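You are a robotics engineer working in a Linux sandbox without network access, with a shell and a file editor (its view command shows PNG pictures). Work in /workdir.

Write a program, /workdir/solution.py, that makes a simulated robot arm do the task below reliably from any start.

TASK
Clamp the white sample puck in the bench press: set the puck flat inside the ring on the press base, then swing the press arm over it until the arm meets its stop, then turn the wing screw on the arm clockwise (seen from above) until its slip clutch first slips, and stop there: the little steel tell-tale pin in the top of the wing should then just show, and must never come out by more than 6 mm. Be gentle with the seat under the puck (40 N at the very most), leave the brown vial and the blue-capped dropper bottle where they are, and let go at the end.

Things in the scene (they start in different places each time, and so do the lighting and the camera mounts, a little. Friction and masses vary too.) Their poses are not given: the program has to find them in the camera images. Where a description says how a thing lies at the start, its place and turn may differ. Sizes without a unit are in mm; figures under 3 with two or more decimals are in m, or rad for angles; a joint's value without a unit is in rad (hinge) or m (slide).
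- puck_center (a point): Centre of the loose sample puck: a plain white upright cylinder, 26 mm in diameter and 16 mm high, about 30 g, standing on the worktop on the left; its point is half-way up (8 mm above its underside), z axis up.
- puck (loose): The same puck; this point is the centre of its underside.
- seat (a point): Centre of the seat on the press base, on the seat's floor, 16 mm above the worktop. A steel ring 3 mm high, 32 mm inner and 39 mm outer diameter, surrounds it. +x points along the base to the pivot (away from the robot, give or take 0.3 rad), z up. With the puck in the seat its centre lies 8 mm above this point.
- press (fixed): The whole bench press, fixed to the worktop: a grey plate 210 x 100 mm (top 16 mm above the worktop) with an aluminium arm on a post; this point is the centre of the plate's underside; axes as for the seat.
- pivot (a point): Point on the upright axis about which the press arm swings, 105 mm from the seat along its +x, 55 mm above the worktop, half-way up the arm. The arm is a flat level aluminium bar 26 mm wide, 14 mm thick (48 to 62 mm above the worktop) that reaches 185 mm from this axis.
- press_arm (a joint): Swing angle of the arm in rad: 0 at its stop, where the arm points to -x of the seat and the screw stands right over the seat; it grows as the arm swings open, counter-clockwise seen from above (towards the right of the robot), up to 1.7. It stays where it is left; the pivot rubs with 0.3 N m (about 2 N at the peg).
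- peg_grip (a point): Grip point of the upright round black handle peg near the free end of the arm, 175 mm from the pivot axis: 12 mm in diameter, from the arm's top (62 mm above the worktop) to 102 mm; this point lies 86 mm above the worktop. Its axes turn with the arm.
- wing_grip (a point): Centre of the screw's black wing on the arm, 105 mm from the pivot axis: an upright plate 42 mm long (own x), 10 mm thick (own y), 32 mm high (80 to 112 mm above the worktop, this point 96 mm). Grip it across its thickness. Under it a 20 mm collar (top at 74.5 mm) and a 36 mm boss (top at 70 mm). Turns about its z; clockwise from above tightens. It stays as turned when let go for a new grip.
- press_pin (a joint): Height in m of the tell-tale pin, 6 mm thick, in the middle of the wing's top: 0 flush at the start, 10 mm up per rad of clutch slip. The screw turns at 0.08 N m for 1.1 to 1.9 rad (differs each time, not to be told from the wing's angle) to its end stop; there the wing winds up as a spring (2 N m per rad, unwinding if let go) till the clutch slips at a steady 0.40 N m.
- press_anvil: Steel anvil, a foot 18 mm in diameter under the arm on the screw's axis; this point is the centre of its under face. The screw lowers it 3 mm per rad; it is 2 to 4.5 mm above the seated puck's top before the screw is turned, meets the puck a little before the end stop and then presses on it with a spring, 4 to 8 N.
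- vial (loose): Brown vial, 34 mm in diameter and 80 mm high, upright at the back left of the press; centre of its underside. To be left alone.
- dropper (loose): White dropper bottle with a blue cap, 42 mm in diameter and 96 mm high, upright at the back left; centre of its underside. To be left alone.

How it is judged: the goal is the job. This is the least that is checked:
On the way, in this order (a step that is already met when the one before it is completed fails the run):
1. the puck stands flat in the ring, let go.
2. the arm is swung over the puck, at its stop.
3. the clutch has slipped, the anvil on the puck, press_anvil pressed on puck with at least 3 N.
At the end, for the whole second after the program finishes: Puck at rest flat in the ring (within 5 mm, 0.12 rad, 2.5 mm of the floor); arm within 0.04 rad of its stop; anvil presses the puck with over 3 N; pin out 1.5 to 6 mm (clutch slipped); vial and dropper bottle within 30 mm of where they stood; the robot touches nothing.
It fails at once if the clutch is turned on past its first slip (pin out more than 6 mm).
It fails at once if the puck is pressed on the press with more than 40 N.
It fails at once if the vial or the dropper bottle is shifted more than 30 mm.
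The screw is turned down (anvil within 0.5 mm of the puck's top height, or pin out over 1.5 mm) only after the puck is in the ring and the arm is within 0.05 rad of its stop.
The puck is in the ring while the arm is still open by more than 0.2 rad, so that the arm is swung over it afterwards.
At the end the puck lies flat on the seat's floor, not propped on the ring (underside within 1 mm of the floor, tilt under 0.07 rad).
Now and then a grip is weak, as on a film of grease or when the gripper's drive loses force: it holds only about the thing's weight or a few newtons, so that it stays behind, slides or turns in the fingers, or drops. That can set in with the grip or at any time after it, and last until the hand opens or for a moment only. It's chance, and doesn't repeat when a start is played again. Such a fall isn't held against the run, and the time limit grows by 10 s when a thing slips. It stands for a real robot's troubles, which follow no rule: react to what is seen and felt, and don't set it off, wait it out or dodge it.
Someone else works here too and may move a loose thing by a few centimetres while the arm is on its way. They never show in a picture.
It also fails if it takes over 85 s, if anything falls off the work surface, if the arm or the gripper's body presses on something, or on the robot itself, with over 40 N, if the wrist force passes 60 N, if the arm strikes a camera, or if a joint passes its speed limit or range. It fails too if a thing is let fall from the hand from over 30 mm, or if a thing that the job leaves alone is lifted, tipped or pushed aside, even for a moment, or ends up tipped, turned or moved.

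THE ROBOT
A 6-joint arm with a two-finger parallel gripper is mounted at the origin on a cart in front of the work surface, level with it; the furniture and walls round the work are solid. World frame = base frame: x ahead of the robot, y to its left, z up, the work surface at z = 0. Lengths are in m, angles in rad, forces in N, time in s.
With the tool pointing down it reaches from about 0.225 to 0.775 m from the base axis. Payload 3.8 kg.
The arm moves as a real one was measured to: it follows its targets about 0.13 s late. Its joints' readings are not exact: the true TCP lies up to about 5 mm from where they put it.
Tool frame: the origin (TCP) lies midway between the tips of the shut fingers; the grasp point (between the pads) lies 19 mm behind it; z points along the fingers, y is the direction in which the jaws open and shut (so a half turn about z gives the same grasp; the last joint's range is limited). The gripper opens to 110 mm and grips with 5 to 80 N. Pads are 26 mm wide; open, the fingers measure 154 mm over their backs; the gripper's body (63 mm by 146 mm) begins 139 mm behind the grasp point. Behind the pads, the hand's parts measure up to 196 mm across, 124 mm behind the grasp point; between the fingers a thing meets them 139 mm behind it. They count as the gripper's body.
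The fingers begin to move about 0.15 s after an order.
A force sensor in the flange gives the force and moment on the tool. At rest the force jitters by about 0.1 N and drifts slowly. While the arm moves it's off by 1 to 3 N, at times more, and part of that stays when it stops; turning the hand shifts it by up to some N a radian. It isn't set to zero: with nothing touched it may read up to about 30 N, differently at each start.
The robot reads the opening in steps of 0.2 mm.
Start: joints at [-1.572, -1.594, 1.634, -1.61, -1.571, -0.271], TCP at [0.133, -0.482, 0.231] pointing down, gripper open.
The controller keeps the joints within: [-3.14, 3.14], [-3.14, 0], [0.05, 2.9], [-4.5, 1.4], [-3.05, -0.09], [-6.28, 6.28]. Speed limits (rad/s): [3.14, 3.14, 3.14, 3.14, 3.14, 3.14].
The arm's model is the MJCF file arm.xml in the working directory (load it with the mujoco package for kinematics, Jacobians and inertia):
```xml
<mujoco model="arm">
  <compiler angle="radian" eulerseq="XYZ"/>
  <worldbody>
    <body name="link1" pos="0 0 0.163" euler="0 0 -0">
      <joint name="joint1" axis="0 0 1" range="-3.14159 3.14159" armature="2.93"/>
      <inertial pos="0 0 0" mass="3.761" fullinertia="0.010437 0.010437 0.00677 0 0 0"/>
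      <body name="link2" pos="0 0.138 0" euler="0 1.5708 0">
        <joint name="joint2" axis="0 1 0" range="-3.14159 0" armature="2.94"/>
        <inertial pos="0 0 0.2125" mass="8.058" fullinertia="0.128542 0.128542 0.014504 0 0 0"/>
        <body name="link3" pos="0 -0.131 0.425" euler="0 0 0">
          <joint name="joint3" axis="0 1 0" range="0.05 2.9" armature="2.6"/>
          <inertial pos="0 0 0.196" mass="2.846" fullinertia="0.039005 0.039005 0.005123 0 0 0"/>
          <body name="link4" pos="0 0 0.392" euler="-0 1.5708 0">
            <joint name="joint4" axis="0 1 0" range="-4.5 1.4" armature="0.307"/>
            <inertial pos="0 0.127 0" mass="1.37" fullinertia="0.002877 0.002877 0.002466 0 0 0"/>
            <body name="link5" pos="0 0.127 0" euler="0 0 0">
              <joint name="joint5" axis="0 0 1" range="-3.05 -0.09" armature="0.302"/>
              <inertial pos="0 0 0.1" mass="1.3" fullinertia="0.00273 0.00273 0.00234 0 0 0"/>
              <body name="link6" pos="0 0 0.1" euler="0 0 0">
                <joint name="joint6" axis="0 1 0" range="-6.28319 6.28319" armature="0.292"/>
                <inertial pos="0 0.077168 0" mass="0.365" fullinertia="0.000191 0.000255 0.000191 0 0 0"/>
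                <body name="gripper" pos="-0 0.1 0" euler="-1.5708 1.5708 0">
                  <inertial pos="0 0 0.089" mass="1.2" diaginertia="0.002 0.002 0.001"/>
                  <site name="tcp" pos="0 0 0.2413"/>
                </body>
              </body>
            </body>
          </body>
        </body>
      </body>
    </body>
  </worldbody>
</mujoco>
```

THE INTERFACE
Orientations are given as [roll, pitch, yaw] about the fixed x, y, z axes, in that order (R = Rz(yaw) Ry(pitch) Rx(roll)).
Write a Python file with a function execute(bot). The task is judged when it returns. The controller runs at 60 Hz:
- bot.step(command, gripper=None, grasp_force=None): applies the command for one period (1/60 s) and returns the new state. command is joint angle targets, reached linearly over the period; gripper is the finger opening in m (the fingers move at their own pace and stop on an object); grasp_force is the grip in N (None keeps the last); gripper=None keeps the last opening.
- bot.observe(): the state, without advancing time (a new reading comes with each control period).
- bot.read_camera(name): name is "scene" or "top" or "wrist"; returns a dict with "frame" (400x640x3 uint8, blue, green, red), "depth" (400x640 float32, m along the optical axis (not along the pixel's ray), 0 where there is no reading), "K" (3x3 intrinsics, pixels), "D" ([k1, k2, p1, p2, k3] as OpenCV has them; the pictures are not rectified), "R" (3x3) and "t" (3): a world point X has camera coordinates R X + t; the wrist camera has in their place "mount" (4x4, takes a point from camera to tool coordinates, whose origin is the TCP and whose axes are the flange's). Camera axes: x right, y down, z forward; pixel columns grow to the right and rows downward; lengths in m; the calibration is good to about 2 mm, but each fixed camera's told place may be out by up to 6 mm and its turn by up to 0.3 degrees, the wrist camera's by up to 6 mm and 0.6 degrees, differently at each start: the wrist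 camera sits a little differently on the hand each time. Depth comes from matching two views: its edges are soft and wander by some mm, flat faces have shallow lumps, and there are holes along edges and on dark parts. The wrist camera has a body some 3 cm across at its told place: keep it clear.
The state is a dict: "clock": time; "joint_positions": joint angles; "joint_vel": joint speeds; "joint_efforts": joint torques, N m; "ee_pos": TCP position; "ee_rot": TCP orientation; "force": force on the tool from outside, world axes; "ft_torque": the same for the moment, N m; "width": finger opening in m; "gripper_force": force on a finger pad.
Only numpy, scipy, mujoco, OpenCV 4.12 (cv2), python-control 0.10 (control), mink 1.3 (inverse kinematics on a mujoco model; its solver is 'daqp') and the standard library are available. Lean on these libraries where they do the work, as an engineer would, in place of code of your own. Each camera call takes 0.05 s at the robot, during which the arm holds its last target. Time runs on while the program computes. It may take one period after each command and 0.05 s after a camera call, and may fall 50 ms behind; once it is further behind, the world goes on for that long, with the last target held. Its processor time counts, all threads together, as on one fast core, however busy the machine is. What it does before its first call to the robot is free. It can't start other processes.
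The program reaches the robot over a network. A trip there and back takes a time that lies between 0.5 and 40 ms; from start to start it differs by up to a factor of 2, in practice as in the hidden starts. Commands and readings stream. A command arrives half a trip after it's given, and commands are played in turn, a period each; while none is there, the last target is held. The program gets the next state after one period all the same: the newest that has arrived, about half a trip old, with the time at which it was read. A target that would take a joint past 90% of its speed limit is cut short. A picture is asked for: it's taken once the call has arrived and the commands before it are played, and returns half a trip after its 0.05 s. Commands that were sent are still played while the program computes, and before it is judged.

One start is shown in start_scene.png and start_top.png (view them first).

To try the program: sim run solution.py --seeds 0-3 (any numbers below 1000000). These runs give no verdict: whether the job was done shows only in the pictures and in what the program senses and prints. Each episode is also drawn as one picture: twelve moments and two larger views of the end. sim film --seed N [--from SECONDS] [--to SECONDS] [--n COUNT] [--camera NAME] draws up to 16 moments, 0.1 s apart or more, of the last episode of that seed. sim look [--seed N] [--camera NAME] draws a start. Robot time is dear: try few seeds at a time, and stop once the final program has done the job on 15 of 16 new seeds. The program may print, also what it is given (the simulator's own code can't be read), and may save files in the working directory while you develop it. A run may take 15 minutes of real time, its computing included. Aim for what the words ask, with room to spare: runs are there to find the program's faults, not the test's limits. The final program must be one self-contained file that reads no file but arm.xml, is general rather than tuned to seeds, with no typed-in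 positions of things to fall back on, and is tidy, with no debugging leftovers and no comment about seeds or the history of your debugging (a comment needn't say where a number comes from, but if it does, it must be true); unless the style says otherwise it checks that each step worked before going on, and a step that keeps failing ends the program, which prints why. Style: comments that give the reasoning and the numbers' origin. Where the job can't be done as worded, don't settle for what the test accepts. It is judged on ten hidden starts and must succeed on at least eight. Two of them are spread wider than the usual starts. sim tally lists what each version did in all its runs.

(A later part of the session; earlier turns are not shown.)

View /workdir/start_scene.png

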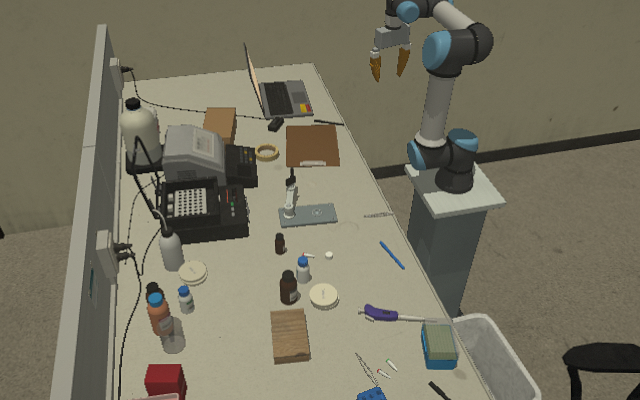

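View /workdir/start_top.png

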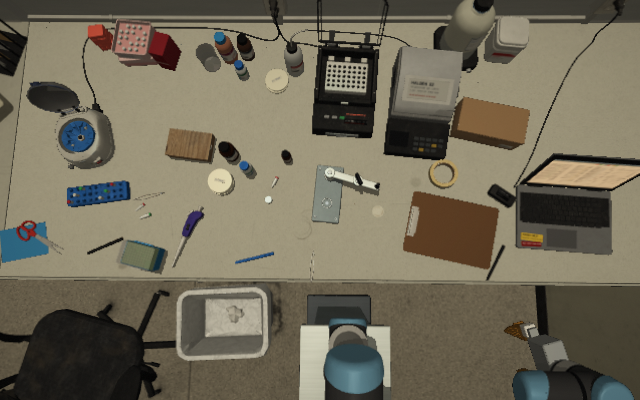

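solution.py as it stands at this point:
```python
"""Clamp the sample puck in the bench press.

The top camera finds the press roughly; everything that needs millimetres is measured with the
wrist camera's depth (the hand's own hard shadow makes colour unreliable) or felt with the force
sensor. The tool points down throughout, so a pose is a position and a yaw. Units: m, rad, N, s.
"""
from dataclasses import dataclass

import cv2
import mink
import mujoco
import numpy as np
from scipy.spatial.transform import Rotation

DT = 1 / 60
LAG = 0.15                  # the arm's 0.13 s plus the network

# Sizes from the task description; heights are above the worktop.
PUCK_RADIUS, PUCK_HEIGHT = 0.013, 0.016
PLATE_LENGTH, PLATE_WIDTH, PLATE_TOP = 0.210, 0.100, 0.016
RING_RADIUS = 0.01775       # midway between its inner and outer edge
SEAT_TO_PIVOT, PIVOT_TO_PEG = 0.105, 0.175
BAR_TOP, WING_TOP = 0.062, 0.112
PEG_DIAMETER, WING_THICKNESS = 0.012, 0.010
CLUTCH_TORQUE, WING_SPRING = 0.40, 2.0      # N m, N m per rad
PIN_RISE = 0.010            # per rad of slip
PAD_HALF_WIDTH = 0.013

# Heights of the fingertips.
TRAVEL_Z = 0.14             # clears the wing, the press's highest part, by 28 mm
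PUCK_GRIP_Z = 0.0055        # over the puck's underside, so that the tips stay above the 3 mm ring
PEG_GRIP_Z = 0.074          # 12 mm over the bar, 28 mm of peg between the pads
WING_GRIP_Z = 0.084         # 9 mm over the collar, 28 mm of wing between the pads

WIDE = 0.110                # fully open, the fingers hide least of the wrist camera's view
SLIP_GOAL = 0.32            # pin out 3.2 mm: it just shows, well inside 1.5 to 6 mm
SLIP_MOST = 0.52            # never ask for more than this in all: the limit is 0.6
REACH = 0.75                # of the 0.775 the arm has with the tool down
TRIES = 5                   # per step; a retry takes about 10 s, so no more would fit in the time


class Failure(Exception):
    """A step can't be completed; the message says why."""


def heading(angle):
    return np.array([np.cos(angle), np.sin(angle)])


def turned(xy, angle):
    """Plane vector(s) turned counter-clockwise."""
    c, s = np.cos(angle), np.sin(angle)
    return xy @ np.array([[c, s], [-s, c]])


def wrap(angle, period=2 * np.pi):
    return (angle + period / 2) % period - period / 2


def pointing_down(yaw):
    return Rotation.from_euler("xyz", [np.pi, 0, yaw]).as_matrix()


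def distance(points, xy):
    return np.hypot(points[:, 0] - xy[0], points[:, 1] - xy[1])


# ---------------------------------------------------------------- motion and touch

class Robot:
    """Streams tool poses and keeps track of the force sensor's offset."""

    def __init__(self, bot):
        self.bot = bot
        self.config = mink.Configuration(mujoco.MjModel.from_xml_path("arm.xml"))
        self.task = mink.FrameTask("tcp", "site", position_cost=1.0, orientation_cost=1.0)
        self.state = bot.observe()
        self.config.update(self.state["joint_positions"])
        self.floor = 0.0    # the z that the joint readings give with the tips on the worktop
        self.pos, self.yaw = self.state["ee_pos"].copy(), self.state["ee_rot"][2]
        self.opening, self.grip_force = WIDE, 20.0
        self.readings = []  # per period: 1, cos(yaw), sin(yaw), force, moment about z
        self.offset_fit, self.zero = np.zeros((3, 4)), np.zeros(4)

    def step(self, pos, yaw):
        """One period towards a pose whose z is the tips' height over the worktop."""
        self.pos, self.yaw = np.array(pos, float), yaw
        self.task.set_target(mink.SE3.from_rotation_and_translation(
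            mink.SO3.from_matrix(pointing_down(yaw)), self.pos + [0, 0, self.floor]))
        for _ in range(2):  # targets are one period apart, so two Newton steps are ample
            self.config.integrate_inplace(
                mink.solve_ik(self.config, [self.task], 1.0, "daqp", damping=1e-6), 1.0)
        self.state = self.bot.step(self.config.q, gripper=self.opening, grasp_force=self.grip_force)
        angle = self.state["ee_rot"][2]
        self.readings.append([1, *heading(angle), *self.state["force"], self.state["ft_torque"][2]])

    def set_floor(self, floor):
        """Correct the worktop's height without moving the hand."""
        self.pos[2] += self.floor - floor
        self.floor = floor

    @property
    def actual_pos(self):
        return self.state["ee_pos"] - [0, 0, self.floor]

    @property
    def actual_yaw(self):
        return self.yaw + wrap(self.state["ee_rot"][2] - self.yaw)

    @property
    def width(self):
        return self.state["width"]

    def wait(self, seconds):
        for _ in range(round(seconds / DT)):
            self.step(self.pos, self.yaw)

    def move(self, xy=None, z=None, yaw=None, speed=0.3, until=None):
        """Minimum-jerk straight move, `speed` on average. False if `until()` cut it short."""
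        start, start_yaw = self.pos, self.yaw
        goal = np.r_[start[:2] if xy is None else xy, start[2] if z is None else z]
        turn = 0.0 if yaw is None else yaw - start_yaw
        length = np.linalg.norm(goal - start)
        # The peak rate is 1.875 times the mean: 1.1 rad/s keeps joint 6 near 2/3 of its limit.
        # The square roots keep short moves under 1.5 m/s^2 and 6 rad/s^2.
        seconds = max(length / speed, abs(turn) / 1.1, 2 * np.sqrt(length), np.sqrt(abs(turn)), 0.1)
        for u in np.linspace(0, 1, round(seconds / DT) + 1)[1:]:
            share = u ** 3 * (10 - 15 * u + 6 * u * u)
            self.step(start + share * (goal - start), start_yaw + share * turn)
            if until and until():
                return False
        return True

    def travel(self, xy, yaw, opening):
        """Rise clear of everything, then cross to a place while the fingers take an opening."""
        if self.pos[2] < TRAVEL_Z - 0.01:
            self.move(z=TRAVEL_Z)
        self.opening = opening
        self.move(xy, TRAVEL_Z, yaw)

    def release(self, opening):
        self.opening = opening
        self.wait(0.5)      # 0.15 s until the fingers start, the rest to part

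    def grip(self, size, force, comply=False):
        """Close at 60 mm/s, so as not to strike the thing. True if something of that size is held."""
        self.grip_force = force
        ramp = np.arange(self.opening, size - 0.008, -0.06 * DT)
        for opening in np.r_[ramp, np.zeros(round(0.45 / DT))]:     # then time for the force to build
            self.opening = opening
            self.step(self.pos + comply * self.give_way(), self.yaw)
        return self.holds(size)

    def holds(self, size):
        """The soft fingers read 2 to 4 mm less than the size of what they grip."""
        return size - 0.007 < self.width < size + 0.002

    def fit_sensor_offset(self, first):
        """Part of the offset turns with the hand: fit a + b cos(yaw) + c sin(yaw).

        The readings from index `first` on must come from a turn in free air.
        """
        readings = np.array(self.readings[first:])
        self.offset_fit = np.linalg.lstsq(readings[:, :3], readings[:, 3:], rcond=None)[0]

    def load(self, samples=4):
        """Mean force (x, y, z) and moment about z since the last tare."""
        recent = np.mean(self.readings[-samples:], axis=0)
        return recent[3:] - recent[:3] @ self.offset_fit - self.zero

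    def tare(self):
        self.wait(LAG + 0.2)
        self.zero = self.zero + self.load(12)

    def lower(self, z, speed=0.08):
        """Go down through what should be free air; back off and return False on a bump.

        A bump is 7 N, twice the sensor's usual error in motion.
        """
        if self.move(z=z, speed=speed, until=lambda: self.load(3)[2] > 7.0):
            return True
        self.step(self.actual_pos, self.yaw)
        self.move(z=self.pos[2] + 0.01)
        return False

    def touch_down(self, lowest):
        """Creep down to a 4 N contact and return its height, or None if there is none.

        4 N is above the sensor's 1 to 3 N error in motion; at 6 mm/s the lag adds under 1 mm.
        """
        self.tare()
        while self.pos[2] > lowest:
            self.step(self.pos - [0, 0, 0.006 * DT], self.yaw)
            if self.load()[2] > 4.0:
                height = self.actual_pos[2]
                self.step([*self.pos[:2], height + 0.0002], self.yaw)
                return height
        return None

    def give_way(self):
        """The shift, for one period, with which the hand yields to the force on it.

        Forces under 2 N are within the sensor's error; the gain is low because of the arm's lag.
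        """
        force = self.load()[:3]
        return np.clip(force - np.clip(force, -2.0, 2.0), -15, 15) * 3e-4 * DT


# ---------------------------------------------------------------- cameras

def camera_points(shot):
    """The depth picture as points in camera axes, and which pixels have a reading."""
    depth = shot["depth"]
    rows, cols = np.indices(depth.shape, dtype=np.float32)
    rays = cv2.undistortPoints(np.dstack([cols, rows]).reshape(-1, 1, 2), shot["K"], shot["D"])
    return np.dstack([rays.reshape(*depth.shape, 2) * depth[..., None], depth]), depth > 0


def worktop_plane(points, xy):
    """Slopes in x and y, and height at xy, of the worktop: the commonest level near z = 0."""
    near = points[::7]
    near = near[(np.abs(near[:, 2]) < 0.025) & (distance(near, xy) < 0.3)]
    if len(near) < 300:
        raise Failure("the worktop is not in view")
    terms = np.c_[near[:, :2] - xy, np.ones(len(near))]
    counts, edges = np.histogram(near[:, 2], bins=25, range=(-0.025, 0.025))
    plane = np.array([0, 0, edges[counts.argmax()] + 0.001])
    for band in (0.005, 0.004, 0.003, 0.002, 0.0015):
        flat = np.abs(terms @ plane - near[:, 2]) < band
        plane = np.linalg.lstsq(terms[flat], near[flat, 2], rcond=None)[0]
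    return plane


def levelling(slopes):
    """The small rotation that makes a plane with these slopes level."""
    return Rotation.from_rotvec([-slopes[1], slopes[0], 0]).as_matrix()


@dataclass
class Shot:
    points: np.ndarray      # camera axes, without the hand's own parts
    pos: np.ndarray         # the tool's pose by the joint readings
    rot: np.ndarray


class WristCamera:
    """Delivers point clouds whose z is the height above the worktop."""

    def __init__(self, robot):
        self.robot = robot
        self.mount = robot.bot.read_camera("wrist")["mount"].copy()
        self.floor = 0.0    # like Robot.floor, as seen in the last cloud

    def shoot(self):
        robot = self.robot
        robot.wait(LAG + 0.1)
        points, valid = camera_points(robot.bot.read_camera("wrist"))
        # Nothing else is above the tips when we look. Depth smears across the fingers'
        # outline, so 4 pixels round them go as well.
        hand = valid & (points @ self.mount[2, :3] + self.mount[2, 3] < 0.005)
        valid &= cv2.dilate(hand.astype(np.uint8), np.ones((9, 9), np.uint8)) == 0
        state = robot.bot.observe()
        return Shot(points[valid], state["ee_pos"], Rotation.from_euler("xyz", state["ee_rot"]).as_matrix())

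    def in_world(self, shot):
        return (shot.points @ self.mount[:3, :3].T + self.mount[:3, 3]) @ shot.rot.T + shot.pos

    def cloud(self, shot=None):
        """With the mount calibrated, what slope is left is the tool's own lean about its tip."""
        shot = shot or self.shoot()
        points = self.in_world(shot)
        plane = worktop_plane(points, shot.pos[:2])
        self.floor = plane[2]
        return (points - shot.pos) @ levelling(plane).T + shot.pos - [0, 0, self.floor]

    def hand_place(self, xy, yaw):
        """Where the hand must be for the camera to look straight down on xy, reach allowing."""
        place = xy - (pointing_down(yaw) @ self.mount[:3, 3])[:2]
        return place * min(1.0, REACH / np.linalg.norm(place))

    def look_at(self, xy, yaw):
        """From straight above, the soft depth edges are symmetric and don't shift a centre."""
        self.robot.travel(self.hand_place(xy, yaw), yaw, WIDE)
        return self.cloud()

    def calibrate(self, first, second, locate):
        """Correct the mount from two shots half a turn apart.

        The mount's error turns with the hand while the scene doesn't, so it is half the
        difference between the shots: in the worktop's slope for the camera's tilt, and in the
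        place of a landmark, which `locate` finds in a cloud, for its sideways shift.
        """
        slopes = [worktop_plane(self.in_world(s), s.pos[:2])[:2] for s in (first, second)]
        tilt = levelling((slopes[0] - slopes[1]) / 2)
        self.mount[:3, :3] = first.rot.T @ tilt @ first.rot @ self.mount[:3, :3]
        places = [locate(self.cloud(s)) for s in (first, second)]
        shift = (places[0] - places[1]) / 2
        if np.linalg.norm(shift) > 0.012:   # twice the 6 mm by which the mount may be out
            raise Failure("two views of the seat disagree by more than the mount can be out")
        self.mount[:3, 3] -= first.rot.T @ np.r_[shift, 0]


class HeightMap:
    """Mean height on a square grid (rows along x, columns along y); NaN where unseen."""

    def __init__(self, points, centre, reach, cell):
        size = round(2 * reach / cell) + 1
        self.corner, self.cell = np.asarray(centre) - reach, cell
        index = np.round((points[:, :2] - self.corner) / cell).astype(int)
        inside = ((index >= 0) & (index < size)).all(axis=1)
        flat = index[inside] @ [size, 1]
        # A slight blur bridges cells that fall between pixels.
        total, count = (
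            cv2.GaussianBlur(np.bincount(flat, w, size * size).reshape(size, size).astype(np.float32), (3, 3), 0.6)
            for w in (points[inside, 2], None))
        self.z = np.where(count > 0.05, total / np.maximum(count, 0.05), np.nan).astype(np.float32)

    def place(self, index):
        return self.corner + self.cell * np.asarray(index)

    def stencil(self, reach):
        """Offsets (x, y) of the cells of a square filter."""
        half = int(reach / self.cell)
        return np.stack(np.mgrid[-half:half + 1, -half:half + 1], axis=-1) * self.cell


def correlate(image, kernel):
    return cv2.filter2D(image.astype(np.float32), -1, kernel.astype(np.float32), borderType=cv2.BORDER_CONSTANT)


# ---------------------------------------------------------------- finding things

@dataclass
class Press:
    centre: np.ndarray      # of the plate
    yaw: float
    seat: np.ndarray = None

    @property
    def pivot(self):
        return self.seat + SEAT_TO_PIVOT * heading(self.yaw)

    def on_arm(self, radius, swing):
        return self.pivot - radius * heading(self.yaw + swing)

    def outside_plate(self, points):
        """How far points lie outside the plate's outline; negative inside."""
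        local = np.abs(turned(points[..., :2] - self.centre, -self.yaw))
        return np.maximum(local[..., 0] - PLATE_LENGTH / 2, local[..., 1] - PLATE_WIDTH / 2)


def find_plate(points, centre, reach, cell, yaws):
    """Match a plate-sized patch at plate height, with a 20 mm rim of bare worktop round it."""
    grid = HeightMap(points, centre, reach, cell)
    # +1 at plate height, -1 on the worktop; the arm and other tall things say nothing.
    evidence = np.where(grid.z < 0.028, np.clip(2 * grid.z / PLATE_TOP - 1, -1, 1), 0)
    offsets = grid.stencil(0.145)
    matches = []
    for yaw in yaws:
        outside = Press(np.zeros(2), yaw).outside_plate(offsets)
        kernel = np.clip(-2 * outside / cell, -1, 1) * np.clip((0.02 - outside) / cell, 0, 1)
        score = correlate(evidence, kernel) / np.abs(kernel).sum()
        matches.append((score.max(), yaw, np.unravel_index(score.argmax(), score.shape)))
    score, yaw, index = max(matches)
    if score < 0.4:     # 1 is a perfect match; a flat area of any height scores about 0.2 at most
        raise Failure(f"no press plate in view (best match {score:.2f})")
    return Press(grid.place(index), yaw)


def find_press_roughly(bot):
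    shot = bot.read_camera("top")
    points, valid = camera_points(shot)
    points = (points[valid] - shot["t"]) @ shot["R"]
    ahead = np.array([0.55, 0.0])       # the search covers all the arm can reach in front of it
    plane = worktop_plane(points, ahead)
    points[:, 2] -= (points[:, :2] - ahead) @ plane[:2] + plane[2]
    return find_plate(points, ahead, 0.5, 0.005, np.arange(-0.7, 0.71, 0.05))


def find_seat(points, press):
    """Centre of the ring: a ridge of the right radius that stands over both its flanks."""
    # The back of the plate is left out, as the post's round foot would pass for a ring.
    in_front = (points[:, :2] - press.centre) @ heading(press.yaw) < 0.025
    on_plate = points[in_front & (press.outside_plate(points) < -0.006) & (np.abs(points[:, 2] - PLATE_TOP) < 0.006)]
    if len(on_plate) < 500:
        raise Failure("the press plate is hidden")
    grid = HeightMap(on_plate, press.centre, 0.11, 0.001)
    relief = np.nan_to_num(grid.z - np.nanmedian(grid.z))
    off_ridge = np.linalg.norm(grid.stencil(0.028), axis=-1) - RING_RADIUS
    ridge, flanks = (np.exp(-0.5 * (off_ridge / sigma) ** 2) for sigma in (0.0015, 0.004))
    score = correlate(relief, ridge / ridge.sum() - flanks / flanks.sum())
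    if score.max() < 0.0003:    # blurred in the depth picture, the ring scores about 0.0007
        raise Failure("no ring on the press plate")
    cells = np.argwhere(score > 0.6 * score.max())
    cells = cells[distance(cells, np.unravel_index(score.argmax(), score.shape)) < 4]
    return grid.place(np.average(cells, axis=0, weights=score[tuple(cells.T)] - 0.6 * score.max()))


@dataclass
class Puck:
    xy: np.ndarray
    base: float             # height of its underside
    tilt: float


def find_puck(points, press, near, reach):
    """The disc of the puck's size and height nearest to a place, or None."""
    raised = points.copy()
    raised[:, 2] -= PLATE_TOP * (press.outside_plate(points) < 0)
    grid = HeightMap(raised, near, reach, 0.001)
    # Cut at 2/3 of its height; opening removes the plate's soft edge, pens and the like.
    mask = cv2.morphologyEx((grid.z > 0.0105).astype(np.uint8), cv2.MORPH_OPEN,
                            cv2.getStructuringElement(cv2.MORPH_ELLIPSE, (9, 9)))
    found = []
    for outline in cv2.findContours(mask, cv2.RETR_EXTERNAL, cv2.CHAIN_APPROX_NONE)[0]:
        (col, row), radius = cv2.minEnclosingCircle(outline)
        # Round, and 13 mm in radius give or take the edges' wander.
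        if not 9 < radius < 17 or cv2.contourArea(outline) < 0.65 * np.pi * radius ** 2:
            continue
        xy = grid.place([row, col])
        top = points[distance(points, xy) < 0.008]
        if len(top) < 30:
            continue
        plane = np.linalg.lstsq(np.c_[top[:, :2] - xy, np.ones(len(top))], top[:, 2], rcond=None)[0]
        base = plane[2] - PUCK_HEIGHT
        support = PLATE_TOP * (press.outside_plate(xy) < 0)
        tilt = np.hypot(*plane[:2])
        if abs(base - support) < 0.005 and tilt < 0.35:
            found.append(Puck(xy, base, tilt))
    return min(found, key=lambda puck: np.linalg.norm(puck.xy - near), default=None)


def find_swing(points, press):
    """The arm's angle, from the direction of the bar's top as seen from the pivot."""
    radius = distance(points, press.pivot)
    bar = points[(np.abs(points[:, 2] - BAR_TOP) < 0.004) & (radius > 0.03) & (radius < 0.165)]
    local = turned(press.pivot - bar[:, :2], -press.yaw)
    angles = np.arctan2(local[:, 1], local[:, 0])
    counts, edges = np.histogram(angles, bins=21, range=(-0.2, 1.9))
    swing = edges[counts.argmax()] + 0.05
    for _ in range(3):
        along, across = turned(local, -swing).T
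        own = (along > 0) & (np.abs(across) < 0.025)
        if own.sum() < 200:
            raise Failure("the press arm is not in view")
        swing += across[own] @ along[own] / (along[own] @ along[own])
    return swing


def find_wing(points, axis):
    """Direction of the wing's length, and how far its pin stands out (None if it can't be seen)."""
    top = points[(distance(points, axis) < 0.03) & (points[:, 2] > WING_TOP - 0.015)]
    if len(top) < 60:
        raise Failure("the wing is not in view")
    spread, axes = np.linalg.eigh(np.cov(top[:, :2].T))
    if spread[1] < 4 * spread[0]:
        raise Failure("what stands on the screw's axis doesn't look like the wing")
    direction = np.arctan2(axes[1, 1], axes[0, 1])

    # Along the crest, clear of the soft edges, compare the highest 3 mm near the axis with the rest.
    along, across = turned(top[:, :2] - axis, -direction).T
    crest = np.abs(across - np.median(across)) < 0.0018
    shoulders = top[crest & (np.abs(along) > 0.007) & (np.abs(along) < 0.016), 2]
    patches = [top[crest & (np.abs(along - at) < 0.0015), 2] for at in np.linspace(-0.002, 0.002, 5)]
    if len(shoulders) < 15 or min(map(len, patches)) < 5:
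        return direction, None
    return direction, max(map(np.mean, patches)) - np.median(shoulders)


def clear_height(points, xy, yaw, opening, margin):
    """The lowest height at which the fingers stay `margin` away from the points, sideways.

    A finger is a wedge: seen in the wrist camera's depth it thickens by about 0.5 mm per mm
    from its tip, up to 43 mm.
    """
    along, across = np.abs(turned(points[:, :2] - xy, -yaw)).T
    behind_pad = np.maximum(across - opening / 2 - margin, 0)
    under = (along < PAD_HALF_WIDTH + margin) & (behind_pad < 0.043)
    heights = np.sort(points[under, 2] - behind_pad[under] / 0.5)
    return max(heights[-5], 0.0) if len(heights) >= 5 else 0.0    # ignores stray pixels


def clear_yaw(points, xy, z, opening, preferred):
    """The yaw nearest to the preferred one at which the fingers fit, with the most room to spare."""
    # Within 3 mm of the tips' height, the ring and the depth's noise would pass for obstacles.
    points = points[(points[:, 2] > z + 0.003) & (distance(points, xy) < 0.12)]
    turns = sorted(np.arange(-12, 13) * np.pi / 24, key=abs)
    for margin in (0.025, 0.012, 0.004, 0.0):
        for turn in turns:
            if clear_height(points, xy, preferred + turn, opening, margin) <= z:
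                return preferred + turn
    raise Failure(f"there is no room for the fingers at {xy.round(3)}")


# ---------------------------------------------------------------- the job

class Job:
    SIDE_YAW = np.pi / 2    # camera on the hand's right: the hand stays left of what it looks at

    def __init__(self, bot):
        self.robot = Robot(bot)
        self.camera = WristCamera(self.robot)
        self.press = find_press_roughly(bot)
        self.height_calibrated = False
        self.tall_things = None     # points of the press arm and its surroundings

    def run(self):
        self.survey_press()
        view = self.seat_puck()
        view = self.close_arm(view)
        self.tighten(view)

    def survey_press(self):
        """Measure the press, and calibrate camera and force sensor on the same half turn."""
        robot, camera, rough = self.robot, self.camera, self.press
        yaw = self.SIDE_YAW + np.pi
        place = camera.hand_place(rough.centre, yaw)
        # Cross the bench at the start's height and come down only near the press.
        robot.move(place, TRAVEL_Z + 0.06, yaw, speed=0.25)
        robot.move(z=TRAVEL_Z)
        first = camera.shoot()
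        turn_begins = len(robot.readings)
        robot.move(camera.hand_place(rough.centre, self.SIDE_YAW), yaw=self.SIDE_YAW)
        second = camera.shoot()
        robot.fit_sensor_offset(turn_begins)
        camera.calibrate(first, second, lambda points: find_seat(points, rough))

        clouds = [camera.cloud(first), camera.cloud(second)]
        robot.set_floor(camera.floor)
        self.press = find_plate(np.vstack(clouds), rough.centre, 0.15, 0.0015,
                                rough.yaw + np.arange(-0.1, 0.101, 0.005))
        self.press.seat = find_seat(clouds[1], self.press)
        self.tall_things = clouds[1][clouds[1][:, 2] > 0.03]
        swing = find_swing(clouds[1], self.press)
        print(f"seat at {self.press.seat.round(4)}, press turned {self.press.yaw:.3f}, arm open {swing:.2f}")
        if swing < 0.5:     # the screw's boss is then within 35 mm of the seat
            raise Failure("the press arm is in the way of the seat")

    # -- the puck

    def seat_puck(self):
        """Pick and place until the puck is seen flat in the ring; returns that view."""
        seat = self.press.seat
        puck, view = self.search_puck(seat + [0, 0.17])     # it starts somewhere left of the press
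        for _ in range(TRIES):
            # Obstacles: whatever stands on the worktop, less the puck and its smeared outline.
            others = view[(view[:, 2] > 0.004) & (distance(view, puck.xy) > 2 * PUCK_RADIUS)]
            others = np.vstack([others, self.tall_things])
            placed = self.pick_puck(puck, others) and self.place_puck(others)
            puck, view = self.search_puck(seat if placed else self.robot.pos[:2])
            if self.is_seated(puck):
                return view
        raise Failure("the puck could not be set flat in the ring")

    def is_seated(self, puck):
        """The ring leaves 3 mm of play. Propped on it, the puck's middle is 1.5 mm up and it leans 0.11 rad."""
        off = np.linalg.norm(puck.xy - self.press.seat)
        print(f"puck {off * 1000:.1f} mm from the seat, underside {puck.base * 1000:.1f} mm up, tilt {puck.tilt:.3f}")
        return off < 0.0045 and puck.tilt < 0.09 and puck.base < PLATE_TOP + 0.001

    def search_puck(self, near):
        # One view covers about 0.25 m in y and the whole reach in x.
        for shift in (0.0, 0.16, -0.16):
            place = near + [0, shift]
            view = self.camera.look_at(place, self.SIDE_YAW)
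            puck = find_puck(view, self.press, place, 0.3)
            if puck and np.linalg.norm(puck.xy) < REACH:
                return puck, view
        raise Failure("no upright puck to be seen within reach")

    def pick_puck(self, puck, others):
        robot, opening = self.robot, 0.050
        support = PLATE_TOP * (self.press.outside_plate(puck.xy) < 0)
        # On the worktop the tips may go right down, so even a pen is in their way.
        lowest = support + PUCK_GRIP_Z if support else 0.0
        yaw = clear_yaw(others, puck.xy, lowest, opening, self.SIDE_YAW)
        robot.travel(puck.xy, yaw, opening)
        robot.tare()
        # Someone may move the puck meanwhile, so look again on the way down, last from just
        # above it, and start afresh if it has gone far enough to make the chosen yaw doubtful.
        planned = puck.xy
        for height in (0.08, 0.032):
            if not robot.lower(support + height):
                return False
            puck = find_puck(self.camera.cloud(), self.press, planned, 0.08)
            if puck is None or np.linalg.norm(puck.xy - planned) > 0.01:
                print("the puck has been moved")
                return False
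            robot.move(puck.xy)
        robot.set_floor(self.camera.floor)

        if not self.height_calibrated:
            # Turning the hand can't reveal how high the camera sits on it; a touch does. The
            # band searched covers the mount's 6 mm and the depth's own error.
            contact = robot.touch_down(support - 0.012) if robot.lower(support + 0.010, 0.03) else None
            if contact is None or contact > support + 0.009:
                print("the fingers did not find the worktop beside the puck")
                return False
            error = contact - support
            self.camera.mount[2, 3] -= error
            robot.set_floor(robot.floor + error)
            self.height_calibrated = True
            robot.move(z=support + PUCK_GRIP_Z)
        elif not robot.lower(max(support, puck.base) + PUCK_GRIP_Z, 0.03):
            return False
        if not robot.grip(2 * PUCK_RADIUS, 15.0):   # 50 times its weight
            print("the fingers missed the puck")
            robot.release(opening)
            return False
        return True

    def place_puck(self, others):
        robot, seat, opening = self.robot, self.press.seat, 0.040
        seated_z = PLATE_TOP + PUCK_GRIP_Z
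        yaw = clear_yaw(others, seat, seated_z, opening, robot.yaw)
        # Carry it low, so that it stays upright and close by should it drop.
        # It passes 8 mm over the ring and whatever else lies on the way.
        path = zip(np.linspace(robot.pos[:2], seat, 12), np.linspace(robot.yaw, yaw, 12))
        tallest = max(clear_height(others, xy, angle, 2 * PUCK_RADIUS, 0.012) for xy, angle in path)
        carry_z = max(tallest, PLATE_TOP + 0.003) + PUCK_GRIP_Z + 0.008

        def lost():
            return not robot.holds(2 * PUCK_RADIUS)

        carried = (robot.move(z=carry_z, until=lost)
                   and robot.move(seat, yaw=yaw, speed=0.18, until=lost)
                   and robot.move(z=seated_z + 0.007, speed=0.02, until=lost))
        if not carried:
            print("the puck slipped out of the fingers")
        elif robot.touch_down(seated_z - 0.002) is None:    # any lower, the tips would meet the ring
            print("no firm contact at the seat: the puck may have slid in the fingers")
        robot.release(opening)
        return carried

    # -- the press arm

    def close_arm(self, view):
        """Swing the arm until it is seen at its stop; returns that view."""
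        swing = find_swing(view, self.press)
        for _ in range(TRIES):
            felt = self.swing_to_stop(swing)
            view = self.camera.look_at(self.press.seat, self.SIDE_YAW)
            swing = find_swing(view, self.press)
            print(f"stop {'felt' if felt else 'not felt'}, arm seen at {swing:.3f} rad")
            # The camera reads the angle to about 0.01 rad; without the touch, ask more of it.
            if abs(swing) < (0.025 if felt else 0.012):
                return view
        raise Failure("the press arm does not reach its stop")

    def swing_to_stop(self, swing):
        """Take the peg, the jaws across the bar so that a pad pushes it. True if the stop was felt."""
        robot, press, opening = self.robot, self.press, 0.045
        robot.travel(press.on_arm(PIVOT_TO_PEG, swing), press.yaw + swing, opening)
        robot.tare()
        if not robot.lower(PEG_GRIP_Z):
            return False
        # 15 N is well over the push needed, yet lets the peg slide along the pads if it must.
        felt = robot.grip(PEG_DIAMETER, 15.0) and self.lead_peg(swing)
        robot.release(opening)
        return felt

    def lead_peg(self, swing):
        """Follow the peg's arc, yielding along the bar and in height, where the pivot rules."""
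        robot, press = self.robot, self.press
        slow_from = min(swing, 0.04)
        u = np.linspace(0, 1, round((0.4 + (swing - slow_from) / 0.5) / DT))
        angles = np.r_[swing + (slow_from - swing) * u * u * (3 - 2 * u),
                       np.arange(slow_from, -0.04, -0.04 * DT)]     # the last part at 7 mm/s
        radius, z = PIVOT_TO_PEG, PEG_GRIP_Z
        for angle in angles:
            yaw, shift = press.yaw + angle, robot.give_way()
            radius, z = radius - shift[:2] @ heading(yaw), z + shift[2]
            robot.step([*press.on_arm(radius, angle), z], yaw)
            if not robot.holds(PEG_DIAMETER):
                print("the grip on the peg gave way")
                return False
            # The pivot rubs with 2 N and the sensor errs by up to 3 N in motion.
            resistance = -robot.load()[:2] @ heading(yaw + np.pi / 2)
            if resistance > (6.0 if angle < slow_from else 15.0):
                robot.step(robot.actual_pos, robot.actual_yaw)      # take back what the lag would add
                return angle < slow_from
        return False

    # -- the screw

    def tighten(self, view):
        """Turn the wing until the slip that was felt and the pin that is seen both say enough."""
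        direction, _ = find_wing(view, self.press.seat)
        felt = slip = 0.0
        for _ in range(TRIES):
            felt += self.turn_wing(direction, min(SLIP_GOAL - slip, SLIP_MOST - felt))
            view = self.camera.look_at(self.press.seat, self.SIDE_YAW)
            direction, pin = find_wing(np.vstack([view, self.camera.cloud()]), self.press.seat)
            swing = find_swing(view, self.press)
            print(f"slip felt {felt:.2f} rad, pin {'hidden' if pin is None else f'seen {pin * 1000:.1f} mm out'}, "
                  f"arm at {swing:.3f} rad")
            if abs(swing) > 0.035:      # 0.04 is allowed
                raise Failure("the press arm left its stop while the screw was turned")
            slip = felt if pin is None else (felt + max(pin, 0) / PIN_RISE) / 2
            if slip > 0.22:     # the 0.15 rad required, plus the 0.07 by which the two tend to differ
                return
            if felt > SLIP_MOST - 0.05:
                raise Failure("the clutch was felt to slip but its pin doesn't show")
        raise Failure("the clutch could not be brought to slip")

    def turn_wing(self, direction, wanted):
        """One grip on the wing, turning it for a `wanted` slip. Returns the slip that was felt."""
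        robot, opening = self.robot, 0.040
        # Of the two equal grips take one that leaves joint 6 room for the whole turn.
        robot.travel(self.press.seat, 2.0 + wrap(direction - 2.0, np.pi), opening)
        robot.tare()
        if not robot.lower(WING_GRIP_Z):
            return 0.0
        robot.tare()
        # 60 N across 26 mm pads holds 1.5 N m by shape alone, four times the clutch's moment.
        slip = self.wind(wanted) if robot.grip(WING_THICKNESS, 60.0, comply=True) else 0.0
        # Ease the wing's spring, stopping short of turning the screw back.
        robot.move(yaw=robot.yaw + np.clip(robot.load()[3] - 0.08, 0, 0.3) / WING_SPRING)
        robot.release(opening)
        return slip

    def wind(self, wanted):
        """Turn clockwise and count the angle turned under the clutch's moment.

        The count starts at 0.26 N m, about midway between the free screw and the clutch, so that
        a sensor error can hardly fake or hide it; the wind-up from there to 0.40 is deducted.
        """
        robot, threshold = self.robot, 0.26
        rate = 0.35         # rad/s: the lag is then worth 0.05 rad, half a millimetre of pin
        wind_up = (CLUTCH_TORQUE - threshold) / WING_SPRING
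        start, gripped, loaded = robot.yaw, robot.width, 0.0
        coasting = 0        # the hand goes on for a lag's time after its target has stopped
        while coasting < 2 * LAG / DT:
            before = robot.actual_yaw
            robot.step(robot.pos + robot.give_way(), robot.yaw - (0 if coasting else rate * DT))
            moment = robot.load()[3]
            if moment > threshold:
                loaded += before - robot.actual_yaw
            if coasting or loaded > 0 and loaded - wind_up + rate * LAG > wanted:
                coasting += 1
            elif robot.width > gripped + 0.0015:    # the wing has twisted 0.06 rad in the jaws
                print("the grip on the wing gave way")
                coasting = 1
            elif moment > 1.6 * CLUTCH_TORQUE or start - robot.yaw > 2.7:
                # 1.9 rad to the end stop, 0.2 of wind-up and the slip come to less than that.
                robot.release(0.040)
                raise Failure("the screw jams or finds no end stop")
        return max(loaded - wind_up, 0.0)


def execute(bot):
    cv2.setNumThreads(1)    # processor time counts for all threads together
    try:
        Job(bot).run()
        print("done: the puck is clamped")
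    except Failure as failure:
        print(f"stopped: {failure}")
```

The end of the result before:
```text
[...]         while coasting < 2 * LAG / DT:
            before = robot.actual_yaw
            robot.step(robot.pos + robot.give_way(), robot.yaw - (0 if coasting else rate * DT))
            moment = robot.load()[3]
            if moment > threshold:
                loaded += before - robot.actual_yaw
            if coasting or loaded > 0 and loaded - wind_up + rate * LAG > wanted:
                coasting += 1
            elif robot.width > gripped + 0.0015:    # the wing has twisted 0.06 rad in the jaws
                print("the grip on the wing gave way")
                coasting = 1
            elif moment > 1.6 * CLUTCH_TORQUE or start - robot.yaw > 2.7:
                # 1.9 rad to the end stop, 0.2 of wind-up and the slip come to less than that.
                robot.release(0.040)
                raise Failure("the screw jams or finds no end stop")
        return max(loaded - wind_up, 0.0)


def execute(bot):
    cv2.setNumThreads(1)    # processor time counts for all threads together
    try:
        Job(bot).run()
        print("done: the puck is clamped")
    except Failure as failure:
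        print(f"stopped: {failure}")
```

```bash
cd /workdir; python - <<'E'
s=open('solution.py').read()
def rep(a,b):
    global s
    assert s.count(a)==1,a
    s=s.replace(a,b)
rep("if score < 0.4:     # 1 is a perfect match; a flat area of any height scores about 0.2 at most","if score < 0.45:    # the plate scores 0.6 or more, a wide flat area of its height 0.3")
rep("# Cross the bench at the start's height and come down only near the press.","# Cross the cluttered side of the bench high up and come down only at the press.")
rep("# Nothing else is above the tips when we look. Depth smears across the fingers'\n        # outline, so 4 pixels round them go as well.","# Whatever is level with the tips or higher is taken for the hand. Depth smears across\n        # the fingers' outline, so 4 pixels round them go as well.")
rep("""        # Carry it low, so that it stays upright and close by should it drop.
        # It passes 8 mm over the ring and whatever else lies on the way.
""","""        # Carry it low, 8 mm over the ring and whatever else lies on the way, so that it is
        # likely to stay upright and close by should it drop.
""")
rep("if coasting or loaded > 0 and loaded - wind_up + rate * LAG > wanted:","if coasting or loaded - wind_up + rate * LAG > wanted:")
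open('solution.py','w').write(s)
E
sim run solution.py --seeds 100-107 | grep -v drawn
```

```text
seed 100: ran (47.29 s, 1.27 s of it while the program computed)
  peaks (forces smoothed over 0.04 s; joint_speed as a share of its limit): {'wrist_N': 8.33, 'joint_speed': 0.7}
  printed:
    seat at [ 0.5876 -0.067 ], press turned -0.230, arm open 1.36
    puck 1.5 mm from the seat, underside 15.9 mm up, tilt 0.028
    stop felt, arm seen at -0.000 rad
    slip felt 0.32 rad, pin seen 2.9 mm out, arm at -0.001 rad
    done: the puck is clamped
seed 101: ran (46.86 s, 1.1 s of it while the program computed)
  peaks (forces smoothed over 0.04 s; joint_speed as a share of its limit): {'wrist_N': 7.98, 'joint_speed': 0.7}
  printed:
    seat at [ 0.6032 -0.0163], press turned 0.030, arm open 1.08
    puck 0.7 mm from the seat, underside 16.1 mm up, tilt 0.015
    stop felt, arm seen at -0.003 rad
    slip felt 0.32 rad, pin seen 2.7 mm out, arm at -0.002 rad
    done: the puck is clamped
seed 102: ran (48.43 s, 1.03 s of it while the program computed)
  peaks (forces smoothed over 0.04 s; joint_speed as a share of its limit): {'wrist_N': 10.62, 'joint_speed': 0.71}; upsets: ['puck was moved 26 mm at 9.1 s']
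  printed:
    seat at [ 0.4266 -0.0655], press turned -0.110, arm open 1.24
    puck 1.7 mm from the seat, underside 16.0 mm up, tilt 0.020
    stop felt, arm seen at -0.003 rad
    slip felt 0.32 rad, pin seen 2.4 mm out, arm at -0.000 rad
    done: the puck is clamped
seed 103: ran (50.48 s, 1.0 s of it while the program computed)
  peaks (forces smoothed over 0.04 s; joint_speed as a share of its limit): {'wrist_N': 10.75, 'joint_speed': 0.7}; upsets: ['puck was moved 18 mm at 8.2 s']
  printed:
    seat at [ 0.4449 -0.1349], press turned 0.145, arm open 1.31
    puck 0.7 mm from the seat, underside 15.7 mm up, tilt 0.046
    stop felt, arm seen at -0.001 rad
    slip felt 0.32 rad, pin seen 2.6 mm out, arm at -0.002 rad
    done: the puck is clamped
seed 104: ran (46.18 s, 0.83 s of it while the program computed)
  peaks (forces smoothed over 0.04 s; joint_speed as a share of its limit): {'wrist_N': 7.72, 'joint_speed': 0.71}
  printed:
    seat at [ 0.528  -0.0035], press turned -0.190, arm open 1.12
    puck 0.8 mm from the seat, underside 16.1 mm up, tilt 0.048
    stop felt, arm seen at 0.003 rad
    slip felt 0.32 rad, pin seen 2.8 mm out, arm at 0.000 rad
    done: the puck is clamped
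seed 105: ran (47.01 s, 1.02 s of it while the program computed)
  peaks (forces smoothed over 0.04 s; joint_speed as a share of its limit): {'wrist_N': 8.41, 'joint_speed': 0.7}; upsets: ['puck was moved 29 mm at 8.3 s']
  printed:
    seat at [0.5982 0.0514], press turned -0.010, arm open 1.13
    puck 1.1 mm from the seat, underside 15.7 mm up, tilt 0.044
    stop felt, arm seen at -0.003 rad
    slip felt 0.32 rad, pin seen 2.6 mm out, arm at -0.003 rad
    done: the puck is clamped
seed 106: ran (48.93 s, 0.72 s of it while the program computed)
  peaks (forces smoothed over 0.04 s; joint_speed as a share of its limit): {'wrist_N': 10.57, 'joint_speed': 0.7}
  printed:
    seat at [ 0.4794 -0.0775], press turned -0.040, arm open 1.35
    puck 0.1 mm from the seat, underside 16.2 mm up, tilt 0.041
    stop felt, arm seen at 0.002 rad
    slip felt 0.32 rad, pin seen 2.5 mm out, arm at 0.002 rad
    done: the puck is clamped
seed 107: ran (47.61 s, 0.79 s of it while the program computed)
  peaks (forces smoothed over 0.04 s; joint_speed as a share of its limit): {'wrist_N': 9.49, 'joint_speed': 0.7}
  printed:
    seat at [ 0.5638 -0.084 ], press turned 0.095, arm open 1.14
    puck 1.0 mm from the seat, underside 15.9 mm up, tilt 0.012
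    stop felt, arm seen at -0.000 rad
    slip felt 0.32 rad, pin seen 2.7 mm out, arm at 0.001 rad
    done: the puck is clamped
8 run
```

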